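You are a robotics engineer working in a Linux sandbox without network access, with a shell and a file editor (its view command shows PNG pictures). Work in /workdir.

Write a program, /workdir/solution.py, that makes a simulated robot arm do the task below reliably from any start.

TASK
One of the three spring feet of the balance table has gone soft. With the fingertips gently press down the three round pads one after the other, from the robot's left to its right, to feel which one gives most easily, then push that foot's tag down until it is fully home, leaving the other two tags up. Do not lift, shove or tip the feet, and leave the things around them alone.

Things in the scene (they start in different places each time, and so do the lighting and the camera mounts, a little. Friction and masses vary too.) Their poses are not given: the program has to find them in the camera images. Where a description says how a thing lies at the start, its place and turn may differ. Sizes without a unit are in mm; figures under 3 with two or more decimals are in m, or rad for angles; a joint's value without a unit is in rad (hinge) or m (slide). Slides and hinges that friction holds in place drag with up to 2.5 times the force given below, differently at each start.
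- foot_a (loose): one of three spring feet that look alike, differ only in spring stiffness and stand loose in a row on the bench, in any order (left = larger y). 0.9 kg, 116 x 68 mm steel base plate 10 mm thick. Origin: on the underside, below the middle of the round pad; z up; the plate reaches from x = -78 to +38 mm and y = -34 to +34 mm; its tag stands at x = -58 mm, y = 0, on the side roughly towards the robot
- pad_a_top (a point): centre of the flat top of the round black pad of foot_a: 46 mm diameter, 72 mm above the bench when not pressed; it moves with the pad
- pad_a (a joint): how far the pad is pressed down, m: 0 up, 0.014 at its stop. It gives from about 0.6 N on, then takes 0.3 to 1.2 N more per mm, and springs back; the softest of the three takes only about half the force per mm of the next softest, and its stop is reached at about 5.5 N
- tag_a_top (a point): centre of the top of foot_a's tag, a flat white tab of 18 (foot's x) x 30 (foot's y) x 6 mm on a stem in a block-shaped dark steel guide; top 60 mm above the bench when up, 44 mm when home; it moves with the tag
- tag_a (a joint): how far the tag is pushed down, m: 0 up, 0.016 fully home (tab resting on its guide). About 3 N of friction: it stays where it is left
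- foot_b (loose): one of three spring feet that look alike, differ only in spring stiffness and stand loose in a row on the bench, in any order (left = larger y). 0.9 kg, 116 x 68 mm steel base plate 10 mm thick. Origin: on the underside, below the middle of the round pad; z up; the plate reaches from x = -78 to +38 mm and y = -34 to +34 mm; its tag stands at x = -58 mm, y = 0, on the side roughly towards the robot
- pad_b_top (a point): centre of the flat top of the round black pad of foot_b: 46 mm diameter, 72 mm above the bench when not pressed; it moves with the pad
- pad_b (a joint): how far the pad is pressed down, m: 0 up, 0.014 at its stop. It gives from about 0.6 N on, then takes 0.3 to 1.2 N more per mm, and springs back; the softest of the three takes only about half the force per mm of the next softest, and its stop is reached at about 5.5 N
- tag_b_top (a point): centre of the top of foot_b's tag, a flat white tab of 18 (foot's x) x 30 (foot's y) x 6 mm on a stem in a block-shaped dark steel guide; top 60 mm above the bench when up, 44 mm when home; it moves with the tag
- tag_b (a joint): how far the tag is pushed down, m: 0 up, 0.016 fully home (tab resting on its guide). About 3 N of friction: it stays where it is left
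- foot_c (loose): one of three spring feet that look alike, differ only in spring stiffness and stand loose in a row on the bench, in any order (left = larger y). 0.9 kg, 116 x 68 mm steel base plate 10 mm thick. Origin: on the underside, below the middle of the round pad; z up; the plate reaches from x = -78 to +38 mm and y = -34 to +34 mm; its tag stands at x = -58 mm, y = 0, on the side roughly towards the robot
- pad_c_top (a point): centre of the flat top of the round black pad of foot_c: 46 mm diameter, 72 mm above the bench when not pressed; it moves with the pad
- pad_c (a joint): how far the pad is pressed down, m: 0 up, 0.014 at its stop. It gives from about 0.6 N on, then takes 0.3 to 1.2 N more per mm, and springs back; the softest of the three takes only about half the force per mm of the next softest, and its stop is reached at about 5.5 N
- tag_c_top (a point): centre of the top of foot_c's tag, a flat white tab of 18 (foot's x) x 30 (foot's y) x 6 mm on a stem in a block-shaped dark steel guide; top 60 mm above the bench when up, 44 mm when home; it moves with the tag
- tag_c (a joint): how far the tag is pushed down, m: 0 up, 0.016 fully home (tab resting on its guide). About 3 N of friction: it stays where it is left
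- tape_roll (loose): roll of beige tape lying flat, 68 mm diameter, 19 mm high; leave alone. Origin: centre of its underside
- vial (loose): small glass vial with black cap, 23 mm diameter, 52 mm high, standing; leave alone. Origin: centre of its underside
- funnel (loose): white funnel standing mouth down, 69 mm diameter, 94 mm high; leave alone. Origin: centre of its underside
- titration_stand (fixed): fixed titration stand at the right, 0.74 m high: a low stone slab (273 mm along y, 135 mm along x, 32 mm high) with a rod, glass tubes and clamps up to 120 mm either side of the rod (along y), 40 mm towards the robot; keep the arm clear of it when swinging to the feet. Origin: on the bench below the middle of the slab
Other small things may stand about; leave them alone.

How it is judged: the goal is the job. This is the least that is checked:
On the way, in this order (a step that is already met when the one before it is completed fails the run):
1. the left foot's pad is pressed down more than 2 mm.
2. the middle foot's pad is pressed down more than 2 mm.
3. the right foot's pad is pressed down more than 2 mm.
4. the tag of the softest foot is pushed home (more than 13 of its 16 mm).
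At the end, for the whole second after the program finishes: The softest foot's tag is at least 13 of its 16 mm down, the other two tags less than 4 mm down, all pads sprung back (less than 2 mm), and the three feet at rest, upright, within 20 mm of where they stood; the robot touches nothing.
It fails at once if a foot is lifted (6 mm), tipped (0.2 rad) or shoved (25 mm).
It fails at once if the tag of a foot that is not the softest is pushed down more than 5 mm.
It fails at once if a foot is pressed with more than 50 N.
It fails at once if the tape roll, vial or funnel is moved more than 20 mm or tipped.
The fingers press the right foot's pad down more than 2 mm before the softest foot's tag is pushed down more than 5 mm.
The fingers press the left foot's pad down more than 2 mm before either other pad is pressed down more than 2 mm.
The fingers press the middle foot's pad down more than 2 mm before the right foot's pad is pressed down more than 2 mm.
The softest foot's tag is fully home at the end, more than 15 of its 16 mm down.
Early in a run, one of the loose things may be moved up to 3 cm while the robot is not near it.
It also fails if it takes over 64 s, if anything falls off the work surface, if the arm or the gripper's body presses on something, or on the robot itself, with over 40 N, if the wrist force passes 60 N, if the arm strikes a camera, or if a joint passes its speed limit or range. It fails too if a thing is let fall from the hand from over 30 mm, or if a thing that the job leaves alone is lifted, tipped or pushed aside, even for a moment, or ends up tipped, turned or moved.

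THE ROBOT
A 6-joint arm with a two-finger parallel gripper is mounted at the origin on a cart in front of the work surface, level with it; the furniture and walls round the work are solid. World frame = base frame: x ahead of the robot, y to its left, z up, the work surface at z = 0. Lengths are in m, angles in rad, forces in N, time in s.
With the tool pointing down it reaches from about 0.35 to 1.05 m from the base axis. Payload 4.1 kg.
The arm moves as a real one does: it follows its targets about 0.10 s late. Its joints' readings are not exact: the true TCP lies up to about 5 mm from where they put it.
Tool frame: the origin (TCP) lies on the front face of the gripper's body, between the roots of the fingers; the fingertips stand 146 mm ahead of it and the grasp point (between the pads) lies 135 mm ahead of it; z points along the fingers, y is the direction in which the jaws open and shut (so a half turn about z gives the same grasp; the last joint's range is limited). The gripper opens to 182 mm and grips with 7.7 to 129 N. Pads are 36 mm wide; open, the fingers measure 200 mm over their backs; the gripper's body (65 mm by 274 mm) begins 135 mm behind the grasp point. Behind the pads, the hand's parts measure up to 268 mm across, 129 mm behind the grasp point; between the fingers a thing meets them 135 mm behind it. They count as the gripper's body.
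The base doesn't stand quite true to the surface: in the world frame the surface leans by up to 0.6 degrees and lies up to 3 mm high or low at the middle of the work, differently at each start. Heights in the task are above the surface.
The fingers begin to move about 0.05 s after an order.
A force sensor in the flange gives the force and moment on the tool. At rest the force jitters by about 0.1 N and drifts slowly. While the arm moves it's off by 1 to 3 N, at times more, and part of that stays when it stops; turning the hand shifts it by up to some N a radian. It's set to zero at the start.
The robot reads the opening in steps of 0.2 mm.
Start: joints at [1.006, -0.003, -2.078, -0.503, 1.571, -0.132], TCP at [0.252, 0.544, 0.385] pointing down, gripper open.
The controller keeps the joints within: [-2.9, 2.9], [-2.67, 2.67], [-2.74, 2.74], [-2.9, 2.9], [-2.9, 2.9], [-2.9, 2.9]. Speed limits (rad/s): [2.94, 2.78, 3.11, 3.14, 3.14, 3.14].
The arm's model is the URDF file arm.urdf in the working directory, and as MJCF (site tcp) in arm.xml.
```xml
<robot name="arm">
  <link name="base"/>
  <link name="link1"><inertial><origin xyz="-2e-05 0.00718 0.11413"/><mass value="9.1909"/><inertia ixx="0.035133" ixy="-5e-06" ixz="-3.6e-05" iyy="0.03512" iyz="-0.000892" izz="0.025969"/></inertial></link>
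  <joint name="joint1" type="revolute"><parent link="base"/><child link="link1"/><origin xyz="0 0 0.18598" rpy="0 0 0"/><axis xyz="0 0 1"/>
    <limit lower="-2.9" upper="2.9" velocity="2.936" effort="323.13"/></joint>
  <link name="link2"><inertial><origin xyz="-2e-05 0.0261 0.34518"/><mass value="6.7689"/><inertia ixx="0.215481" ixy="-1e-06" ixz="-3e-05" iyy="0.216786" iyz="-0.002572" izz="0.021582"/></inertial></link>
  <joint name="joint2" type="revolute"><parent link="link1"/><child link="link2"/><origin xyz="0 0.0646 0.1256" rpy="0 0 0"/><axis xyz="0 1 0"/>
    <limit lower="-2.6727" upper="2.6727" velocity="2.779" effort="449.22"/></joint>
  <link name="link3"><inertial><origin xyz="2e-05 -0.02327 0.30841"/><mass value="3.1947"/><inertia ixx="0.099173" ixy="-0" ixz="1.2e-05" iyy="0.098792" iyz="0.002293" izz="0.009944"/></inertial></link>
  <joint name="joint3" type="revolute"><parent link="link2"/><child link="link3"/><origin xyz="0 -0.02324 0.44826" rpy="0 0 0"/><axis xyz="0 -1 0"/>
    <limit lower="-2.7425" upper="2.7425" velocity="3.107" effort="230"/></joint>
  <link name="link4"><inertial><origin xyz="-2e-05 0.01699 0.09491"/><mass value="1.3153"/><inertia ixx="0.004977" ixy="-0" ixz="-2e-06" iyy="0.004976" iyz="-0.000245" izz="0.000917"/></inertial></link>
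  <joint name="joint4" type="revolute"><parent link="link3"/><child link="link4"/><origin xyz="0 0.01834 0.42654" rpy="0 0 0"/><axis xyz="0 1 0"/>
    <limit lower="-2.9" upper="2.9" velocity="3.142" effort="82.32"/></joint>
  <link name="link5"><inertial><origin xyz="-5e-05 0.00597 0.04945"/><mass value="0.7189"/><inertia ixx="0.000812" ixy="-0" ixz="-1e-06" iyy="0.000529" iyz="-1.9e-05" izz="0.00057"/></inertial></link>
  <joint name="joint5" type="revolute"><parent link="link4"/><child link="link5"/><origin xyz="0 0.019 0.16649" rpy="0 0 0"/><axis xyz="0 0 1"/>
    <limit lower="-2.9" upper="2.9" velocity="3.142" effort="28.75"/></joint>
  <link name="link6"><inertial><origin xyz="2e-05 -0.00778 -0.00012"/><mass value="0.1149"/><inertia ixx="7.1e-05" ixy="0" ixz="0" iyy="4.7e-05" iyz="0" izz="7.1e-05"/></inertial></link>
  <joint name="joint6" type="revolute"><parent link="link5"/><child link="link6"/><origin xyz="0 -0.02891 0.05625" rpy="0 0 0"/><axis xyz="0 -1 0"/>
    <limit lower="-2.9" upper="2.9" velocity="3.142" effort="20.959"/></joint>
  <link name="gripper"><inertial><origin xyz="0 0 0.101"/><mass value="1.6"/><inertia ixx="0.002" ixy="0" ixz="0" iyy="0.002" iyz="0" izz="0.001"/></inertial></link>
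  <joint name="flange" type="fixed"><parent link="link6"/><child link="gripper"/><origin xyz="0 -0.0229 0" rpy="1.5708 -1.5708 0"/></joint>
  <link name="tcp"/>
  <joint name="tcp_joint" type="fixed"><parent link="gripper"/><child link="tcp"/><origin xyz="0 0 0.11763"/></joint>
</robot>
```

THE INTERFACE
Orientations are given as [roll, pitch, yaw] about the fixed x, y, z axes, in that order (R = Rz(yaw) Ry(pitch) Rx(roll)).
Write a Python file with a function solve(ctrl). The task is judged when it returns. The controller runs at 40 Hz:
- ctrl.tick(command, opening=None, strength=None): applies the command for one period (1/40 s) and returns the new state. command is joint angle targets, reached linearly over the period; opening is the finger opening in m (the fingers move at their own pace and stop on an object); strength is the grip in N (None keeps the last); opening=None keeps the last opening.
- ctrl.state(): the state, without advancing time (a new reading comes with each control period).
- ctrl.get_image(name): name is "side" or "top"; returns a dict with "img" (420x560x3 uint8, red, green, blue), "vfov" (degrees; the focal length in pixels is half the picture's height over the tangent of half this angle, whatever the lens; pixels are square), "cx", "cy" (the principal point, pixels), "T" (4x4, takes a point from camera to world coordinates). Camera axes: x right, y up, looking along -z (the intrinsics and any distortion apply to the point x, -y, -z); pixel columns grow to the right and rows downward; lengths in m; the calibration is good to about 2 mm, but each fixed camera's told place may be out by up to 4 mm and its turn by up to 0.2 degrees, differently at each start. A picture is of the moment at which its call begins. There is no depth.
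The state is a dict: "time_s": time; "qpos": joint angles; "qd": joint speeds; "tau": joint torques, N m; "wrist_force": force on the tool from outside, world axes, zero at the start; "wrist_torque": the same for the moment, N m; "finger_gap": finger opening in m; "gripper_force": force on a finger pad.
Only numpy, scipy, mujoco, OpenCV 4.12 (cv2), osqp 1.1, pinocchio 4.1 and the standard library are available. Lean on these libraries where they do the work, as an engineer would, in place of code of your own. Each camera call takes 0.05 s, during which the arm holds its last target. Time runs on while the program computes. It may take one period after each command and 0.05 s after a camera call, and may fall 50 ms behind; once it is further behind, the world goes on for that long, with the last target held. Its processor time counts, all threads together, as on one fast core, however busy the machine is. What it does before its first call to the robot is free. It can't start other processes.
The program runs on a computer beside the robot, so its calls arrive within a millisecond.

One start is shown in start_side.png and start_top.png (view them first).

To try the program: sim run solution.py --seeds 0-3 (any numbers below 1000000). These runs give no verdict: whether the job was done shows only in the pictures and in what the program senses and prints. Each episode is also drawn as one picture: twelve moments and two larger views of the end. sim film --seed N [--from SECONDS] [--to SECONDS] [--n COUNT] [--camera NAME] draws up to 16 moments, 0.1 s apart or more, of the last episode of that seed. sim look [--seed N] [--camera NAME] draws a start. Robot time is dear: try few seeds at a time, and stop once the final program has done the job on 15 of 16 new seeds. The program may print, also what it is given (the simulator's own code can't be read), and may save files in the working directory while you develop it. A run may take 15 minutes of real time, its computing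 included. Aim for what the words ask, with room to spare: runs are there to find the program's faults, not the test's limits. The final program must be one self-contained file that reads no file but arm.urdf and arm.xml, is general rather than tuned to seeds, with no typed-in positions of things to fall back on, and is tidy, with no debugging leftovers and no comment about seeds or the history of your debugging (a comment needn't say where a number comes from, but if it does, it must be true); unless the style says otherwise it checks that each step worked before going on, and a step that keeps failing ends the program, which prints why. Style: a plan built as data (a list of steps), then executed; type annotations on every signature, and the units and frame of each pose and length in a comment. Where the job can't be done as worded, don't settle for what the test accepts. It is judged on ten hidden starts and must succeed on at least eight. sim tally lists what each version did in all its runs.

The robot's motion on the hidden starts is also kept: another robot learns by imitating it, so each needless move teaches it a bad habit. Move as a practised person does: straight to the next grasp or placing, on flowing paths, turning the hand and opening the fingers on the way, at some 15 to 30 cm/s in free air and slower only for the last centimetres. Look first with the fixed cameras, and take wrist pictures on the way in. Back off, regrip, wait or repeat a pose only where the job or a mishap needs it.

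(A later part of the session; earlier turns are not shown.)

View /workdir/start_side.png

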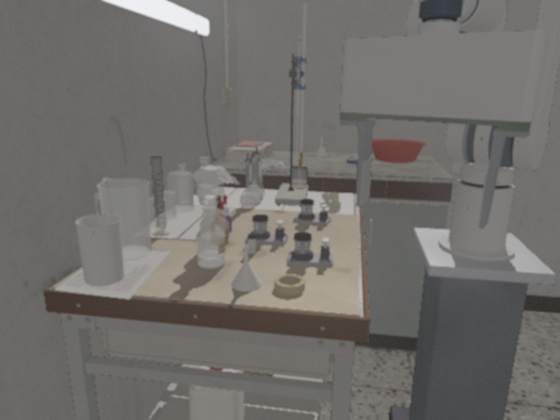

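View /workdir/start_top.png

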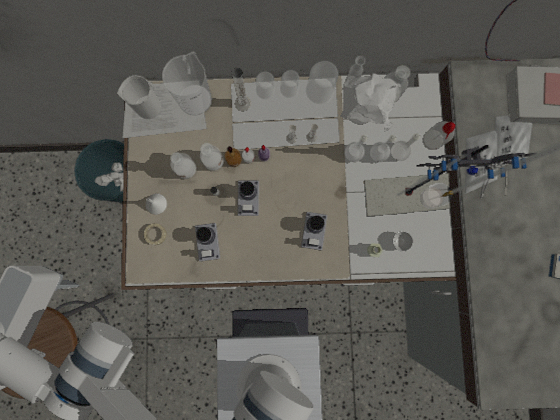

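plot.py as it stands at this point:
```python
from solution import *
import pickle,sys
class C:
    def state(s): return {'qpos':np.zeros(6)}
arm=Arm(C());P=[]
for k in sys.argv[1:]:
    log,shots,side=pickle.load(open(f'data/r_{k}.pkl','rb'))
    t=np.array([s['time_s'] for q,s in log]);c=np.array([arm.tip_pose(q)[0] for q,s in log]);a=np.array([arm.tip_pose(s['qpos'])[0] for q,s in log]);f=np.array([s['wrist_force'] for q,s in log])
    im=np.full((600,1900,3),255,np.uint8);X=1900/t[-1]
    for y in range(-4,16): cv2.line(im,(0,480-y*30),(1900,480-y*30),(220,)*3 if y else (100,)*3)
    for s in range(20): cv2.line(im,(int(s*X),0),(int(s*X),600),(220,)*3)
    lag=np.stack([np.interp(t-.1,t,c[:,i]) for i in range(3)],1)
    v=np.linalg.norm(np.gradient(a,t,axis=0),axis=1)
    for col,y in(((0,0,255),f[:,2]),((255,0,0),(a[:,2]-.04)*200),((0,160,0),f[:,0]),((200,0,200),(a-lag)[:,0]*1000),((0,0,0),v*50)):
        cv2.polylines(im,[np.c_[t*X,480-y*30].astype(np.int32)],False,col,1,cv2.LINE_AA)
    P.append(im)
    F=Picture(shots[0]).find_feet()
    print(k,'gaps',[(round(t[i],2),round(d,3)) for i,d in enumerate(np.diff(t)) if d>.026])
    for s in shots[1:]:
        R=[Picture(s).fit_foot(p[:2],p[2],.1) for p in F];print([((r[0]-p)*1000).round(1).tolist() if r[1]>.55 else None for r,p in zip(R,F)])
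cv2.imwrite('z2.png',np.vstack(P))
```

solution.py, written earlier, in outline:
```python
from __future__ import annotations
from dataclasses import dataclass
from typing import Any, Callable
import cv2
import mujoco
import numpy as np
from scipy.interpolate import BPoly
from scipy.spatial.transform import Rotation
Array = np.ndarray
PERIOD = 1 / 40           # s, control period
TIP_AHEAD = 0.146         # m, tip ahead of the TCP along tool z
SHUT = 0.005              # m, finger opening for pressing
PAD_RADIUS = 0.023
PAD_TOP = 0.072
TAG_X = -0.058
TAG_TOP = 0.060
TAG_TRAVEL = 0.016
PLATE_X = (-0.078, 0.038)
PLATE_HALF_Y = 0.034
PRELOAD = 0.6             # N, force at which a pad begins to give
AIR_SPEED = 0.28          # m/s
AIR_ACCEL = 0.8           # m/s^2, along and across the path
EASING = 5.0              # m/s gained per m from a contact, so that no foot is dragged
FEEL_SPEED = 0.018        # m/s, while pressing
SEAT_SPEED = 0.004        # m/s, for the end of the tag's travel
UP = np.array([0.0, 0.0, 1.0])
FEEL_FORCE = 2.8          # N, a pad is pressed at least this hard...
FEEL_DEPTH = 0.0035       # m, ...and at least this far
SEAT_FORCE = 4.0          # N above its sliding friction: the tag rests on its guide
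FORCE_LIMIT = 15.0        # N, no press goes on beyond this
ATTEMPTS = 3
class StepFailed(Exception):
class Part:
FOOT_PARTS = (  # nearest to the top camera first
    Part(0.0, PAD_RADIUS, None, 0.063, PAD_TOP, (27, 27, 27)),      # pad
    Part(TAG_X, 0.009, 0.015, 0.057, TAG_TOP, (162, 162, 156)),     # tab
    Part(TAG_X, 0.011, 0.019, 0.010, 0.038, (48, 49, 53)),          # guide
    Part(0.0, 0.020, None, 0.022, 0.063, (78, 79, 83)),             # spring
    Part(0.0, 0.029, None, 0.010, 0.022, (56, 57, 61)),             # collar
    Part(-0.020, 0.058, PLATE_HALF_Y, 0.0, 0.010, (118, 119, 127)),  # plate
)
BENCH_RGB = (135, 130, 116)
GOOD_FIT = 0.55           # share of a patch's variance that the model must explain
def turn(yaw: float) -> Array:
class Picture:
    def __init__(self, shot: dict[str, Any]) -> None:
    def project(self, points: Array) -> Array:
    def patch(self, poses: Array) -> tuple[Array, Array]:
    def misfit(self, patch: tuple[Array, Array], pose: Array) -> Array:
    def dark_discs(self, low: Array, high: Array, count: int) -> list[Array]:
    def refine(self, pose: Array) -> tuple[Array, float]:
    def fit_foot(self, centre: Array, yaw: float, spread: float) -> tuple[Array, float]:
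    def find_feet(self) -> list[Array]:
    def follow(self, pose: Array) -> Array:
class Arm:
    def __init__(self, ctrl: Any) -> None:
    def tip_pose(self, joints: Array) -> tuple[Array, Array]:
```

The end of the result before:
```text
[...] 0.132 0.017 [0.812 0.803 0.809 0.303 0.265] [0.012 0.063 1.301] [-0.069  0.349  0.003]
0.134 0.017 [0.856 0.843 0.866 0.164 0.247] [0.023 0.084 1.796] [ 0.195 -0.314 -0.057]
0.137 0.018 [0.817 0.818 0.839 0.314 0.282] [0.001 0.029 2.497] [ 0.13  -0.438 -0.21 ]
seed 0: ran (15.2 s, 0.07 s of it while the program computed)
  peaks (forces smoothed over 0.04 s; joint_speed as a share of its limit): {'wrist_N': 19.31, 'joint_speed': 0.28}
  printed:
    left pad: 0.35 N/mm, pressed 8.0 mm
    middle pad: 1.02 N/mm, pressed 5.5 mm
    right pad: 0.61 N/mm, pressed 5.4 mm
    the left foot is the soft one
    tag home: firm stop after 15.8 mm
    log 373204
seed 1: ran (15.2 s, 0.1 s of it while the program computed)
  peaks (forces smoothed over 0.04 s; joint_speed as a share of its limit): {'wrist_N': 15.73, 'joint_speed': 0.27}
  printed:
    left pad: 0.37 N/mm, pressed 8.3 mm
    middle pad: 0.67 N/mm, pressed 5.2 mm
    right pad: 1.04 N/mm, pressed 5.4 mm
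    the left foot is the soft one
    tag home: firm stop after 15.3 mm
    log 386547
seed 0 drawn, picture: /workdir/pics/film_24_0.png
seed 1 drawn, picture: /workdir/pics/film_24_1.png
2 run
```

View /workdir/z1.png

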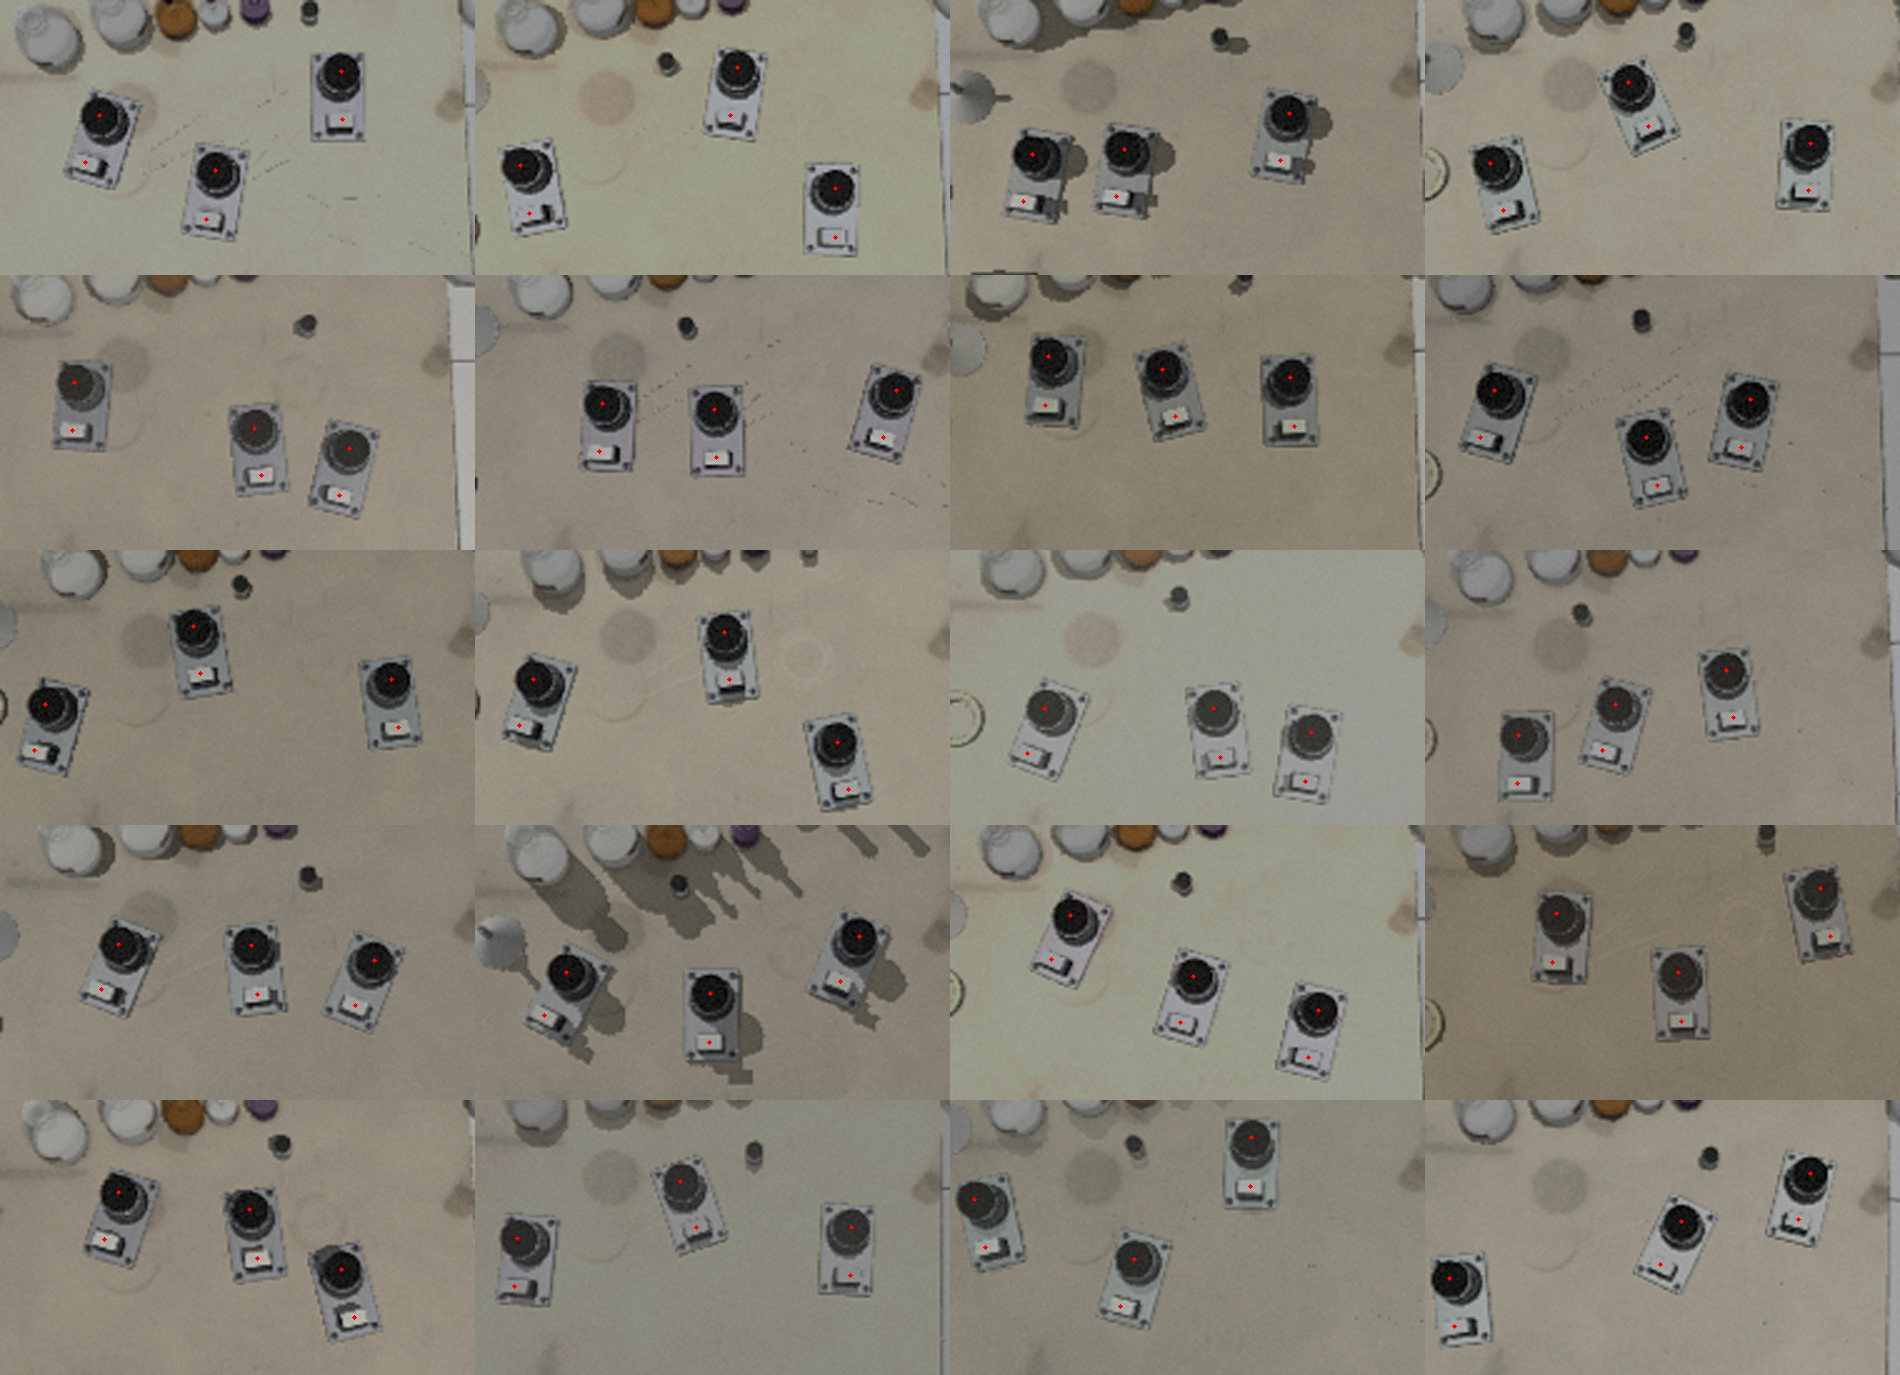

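```bash
cd /workdir; python plot.py 373204 386547
```

View /workdir/z2.png

View /workdir/pics/film_24_0.png

```text
373204 gaps [(np.float64(1.88), np.float64(0.075)), (np.float64(4.1), np.float64(0.075)), (np.float64(6.52), np.float64(0.075)), (np.float64(8.9), np.float64(0.075))]
[[0.0, 0.8, 6.2], [0.0, -0.1, 5.1], [0.0, 0.0, 2.2]]
[None, [0.0, -0.0, 6.4], [0.0, 0.0, 2.6]]
[[-0.2, 1.0, 5.7], None, [-0.0, 0.0, -3.8]]
[[-0.2, 1.0, 5.0], [-1.6, -0.2, 1.3], None]
386547 gaps [(np.float64(1.92), np.float64(0.075)), (np.float64(4.42), np.float64(0.075)), (np.float64(6.65), np.float64(0.075)), (np.float64(9.0), np.float64(0.075))]
[[0.0, -0.0, -0.2], [-0.0, 0.1, 2.0], [-0.0, -0.0, -0.3]]
[None, [-0.0, 0.1, 3.2], [-0.0, -0.0, 0.8]]
[[-0.1, -0.1, -0.6], None, [-0.0, -0.0, 0.7]]
[[-0.0, -0.0, -1.4], [-0.0, 0.0, 3.3], None]
```

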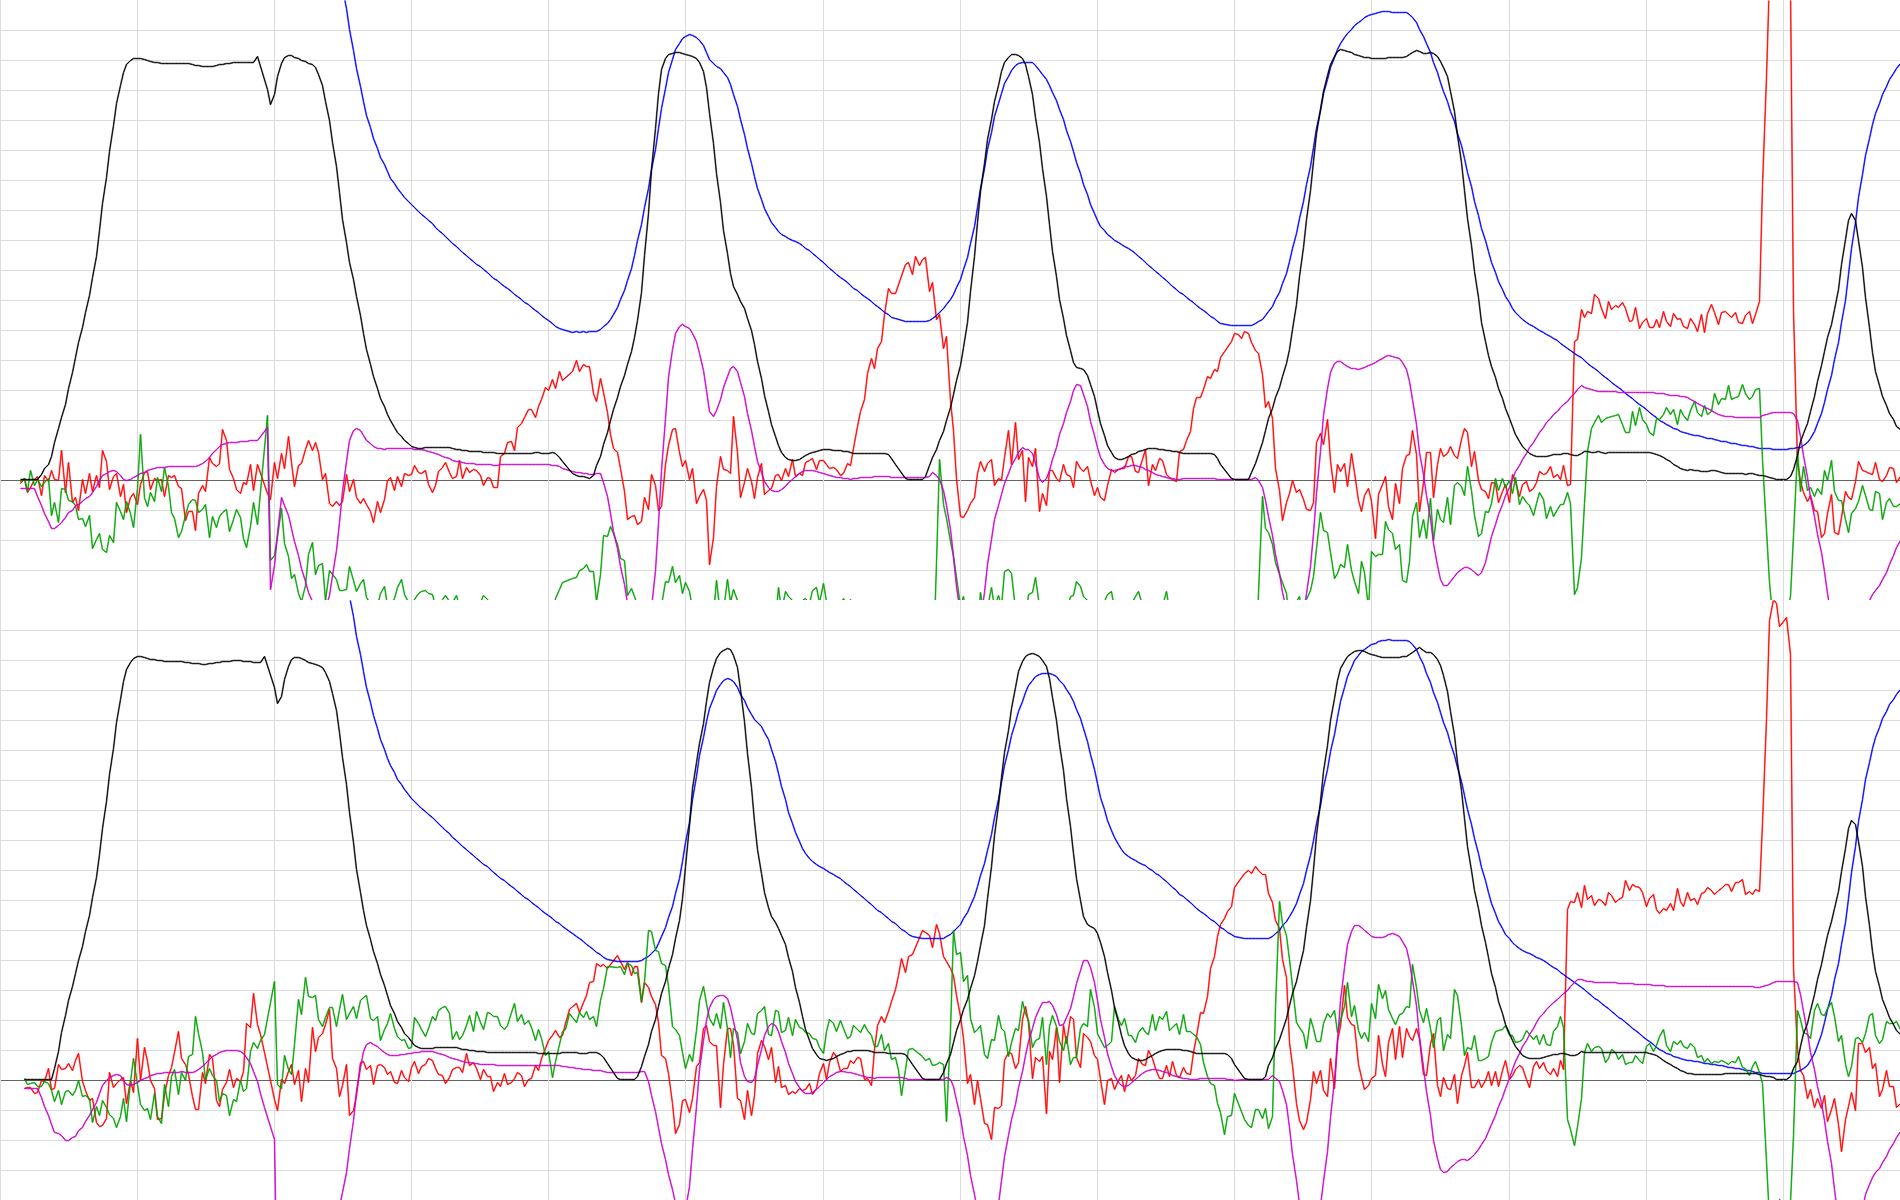

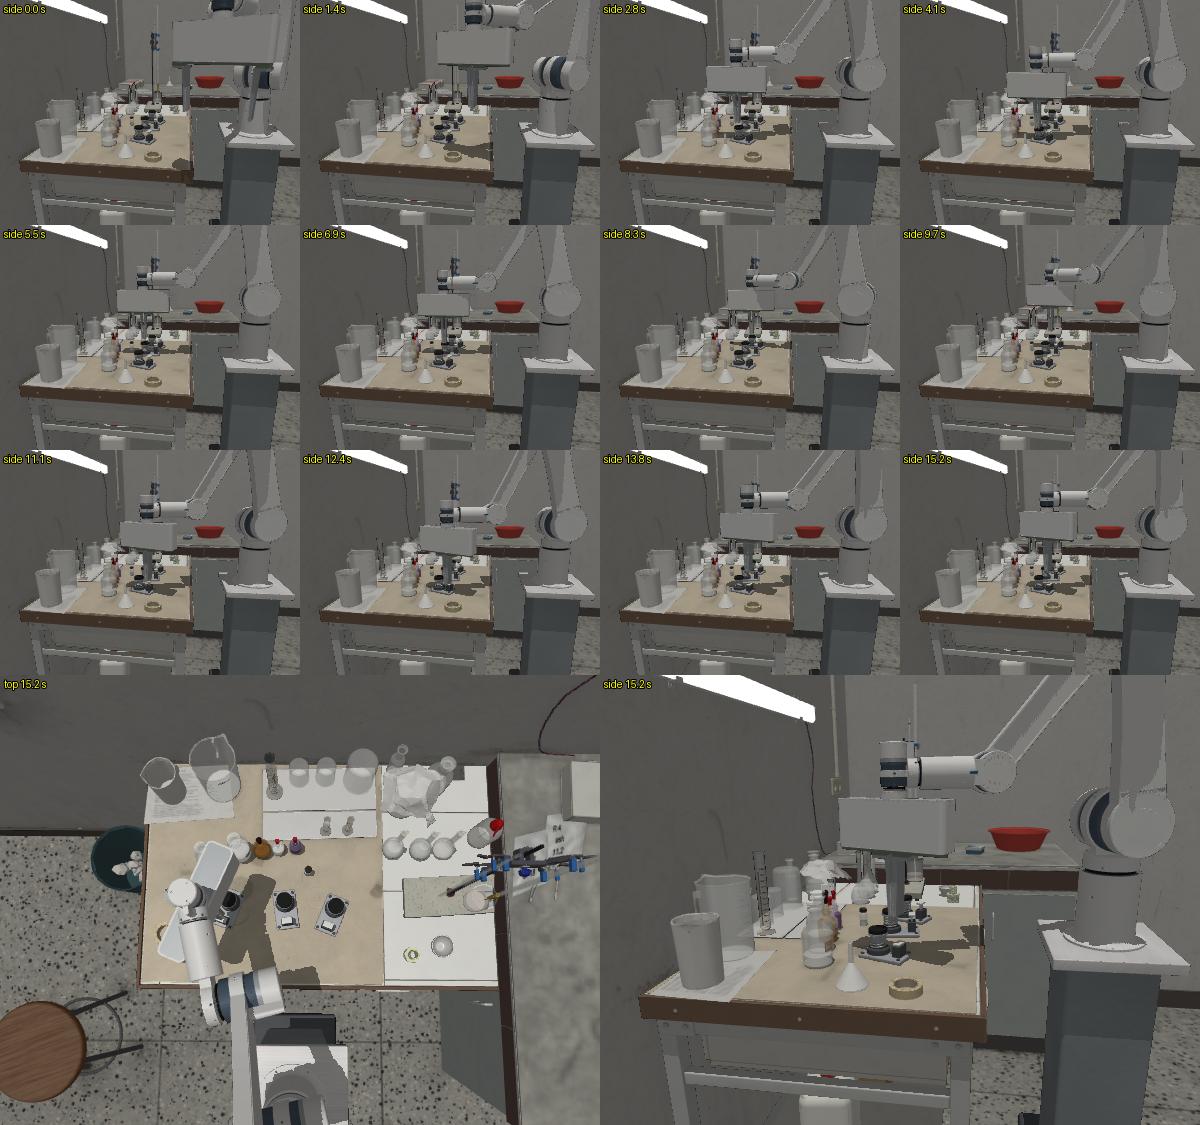

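```bash
cd /workdir; cat > j.py <<'E'
from solution import *
import pickle
np.set_printoptions(precision=2,suppress=True,linewidth=170)
class C:
    def state(s): return {'qpos':np.zeros(6)}
arm=Arm(C());P=[]
for k in(373204,386547):
    log,_,_=pickle.load(open(f'data/r_{k}.pkl','rb'))
    t=np.array([s['time_s'] for q,s in log]);c=np.array([q for q,s in log]);a=np.array([s['qpos'] for q,s in log])
    for j in range(6):
        L=np.arange(.03,.2,.005);e=[np.std(np.interp(t-l,t,c[:,j])-a[:,j]) for l in L];print(j,round(L[np.argmin(e)],3),round(min(e)*1000,2),end=' | ')
    print()
    im=np.full((500,1900,3),255,np.uint8);X=1900/t[-1]
    cv2.line(im,(0,250),(1900,250),(0,0,0))
    for j,col in enumerate([(0,0,0),(0,0,255),(0,160,0),(255,0,0),(200,200,0),(200,0,200)]):
        e=a[:,j]-np.interp(t-.1,t,c[:,j]);cv2.polylines(im,[np.c_[t*X,250-e*15000].astype(np.int32)],False,col,1,cv2.LINE_AA)
    P.append(im)
    m=(t>6.5)&(t<7.1)
    if k==373204:
      for tt,x,y in zip(t[m],c[m],a[m]): print(round(tt,3),arm.tip_pose(x)[0]*1000,arm.tip_pose(y)[0]*1000,(x-c[m][0])[1:4]*1000,(y-c[m][0])[1:4]*1000)
cv2.imwrite('z2.png',np.vstack(P))
E
python j.py
```

View /workdir/z2.png

```text
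0 0.11 2.55 | 1 0.115 3.07 | 2 0.14 3.27 | 3 0.11 2.66 | 4 0.195 0.04 | 5 0.095 1.81 | 
6.525 [567.78  25.24  66.6 ] [567.86  25.29  66.84] [0. 0. 0.] [-0.5   0.17  0.53]
6.6 [567.78  25.24  66.85] [567.87  25.29  66.48] [-0.65  0.13  0.77] [ 0.47  0.13 -0.38]
6.625 [567.78  25.24  67.18] [567.88  25.29  66.48] [-1.51  0.29  1.81] [ 0.48  0.13 -0.4 ]
6.65 [567.78  25.24  67.73] [567.88  25.29  66.48] [-2.94  0.58  3.51] [ 0.48  0.12 -0.4 ]
6.675 [567.78  25.24  68.35] [567.88  25.29  66.48] [-4.55  0.89  5.44] [ 0.48  0.13 -0.41]
6.7 [567.78  25.23  69.05] [567.88  25.29  66.48] [-6.37  1.26  7.63] [ 0.48  0.12 -0.4 ]
6.725 [567.78  25.22  69.85] [567.88  25.29  66.48] [-8.43  1.67 10.11] [ 0.48  0.13 -0.41]
6.75 [567.78  25.19  70.75] [567.88  25.29  66.48] [-10.76   2.14  12.9 ] [ 0.47  0.12 -0.4 ]
6.775 [567.77  25.14  71.77] [567.9   25.28  66.59] [-13.4    2.67  16.06] [ 0.25  0.1  -0.37]
6.8 [567.76  25.06  72.91] [568.04  25.25  66.95] [-16.37   3.26  19.63] [-0.43  0.13 -0.2 ]
6.825 [567.75  24.94  74.21] [567.94  25.25  67.35] [-19.73   3.93  23.66] [-1.63  0.16  1.11]
6.85 [567.72  24.73  75.67] [567.78  25.27  67.93] [-23.51   4.67  28.19] [-3.41  0.23  3.14]
6.875 [567.68  24.41  77.31] [567.42  25.3   68.57] [-27.76   5.49  33.25] [-5.7   0.19  5.95]
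6.9 [567.63  23.92  79.13] [566.9   25.35  69.3 ] [-32.51   6.36  38.87] [-8.5   0.19  9.77]
6.925 [567.54  23.19  81.14] [566.11  25.35  70.05] [-37.77   7.28  45.05] [-11.88   0.15  14.81]
6.95 [567.42  22.15  83.31] [565.16  25.16  70.95] [-43.5    8.21  51.72] [-15.89   0.13  20.88]
6.975 [567.24  20.69  85.62] [564.14  24.82  72.05] [-49.65   9.11  58.76] [-20.55   0.09  27.62]
7.0 [567.01  18.74  88.  ] [563.13  24.29  73.41] [-56.09   9.92  66.02] [-25.84   0.06  34.82]
7.025 [566.72  16.22  90.42] [562.25  23.52  75.09] [-62.71  10.61  73.31] [-31.75   0.07  42.16]
7.05 [566.35  13.08  92.8 ] [561.51  22.44  77.09] [-69.36  11.13  80.49] [-38.19   0.13  49.56]
7.075 [565.9   9.3  95.1] [561.11  20.93  79.5 ] [-75.92  11.47  87.38] [-45.1    0.61  57.09]
0 0.105 2.7 | 1 0.115 3.02 | 2 0.135 3.53 | 3 0.11 2.45 | 4 0.195 0.05 | 5 0.095 1.67 |
```

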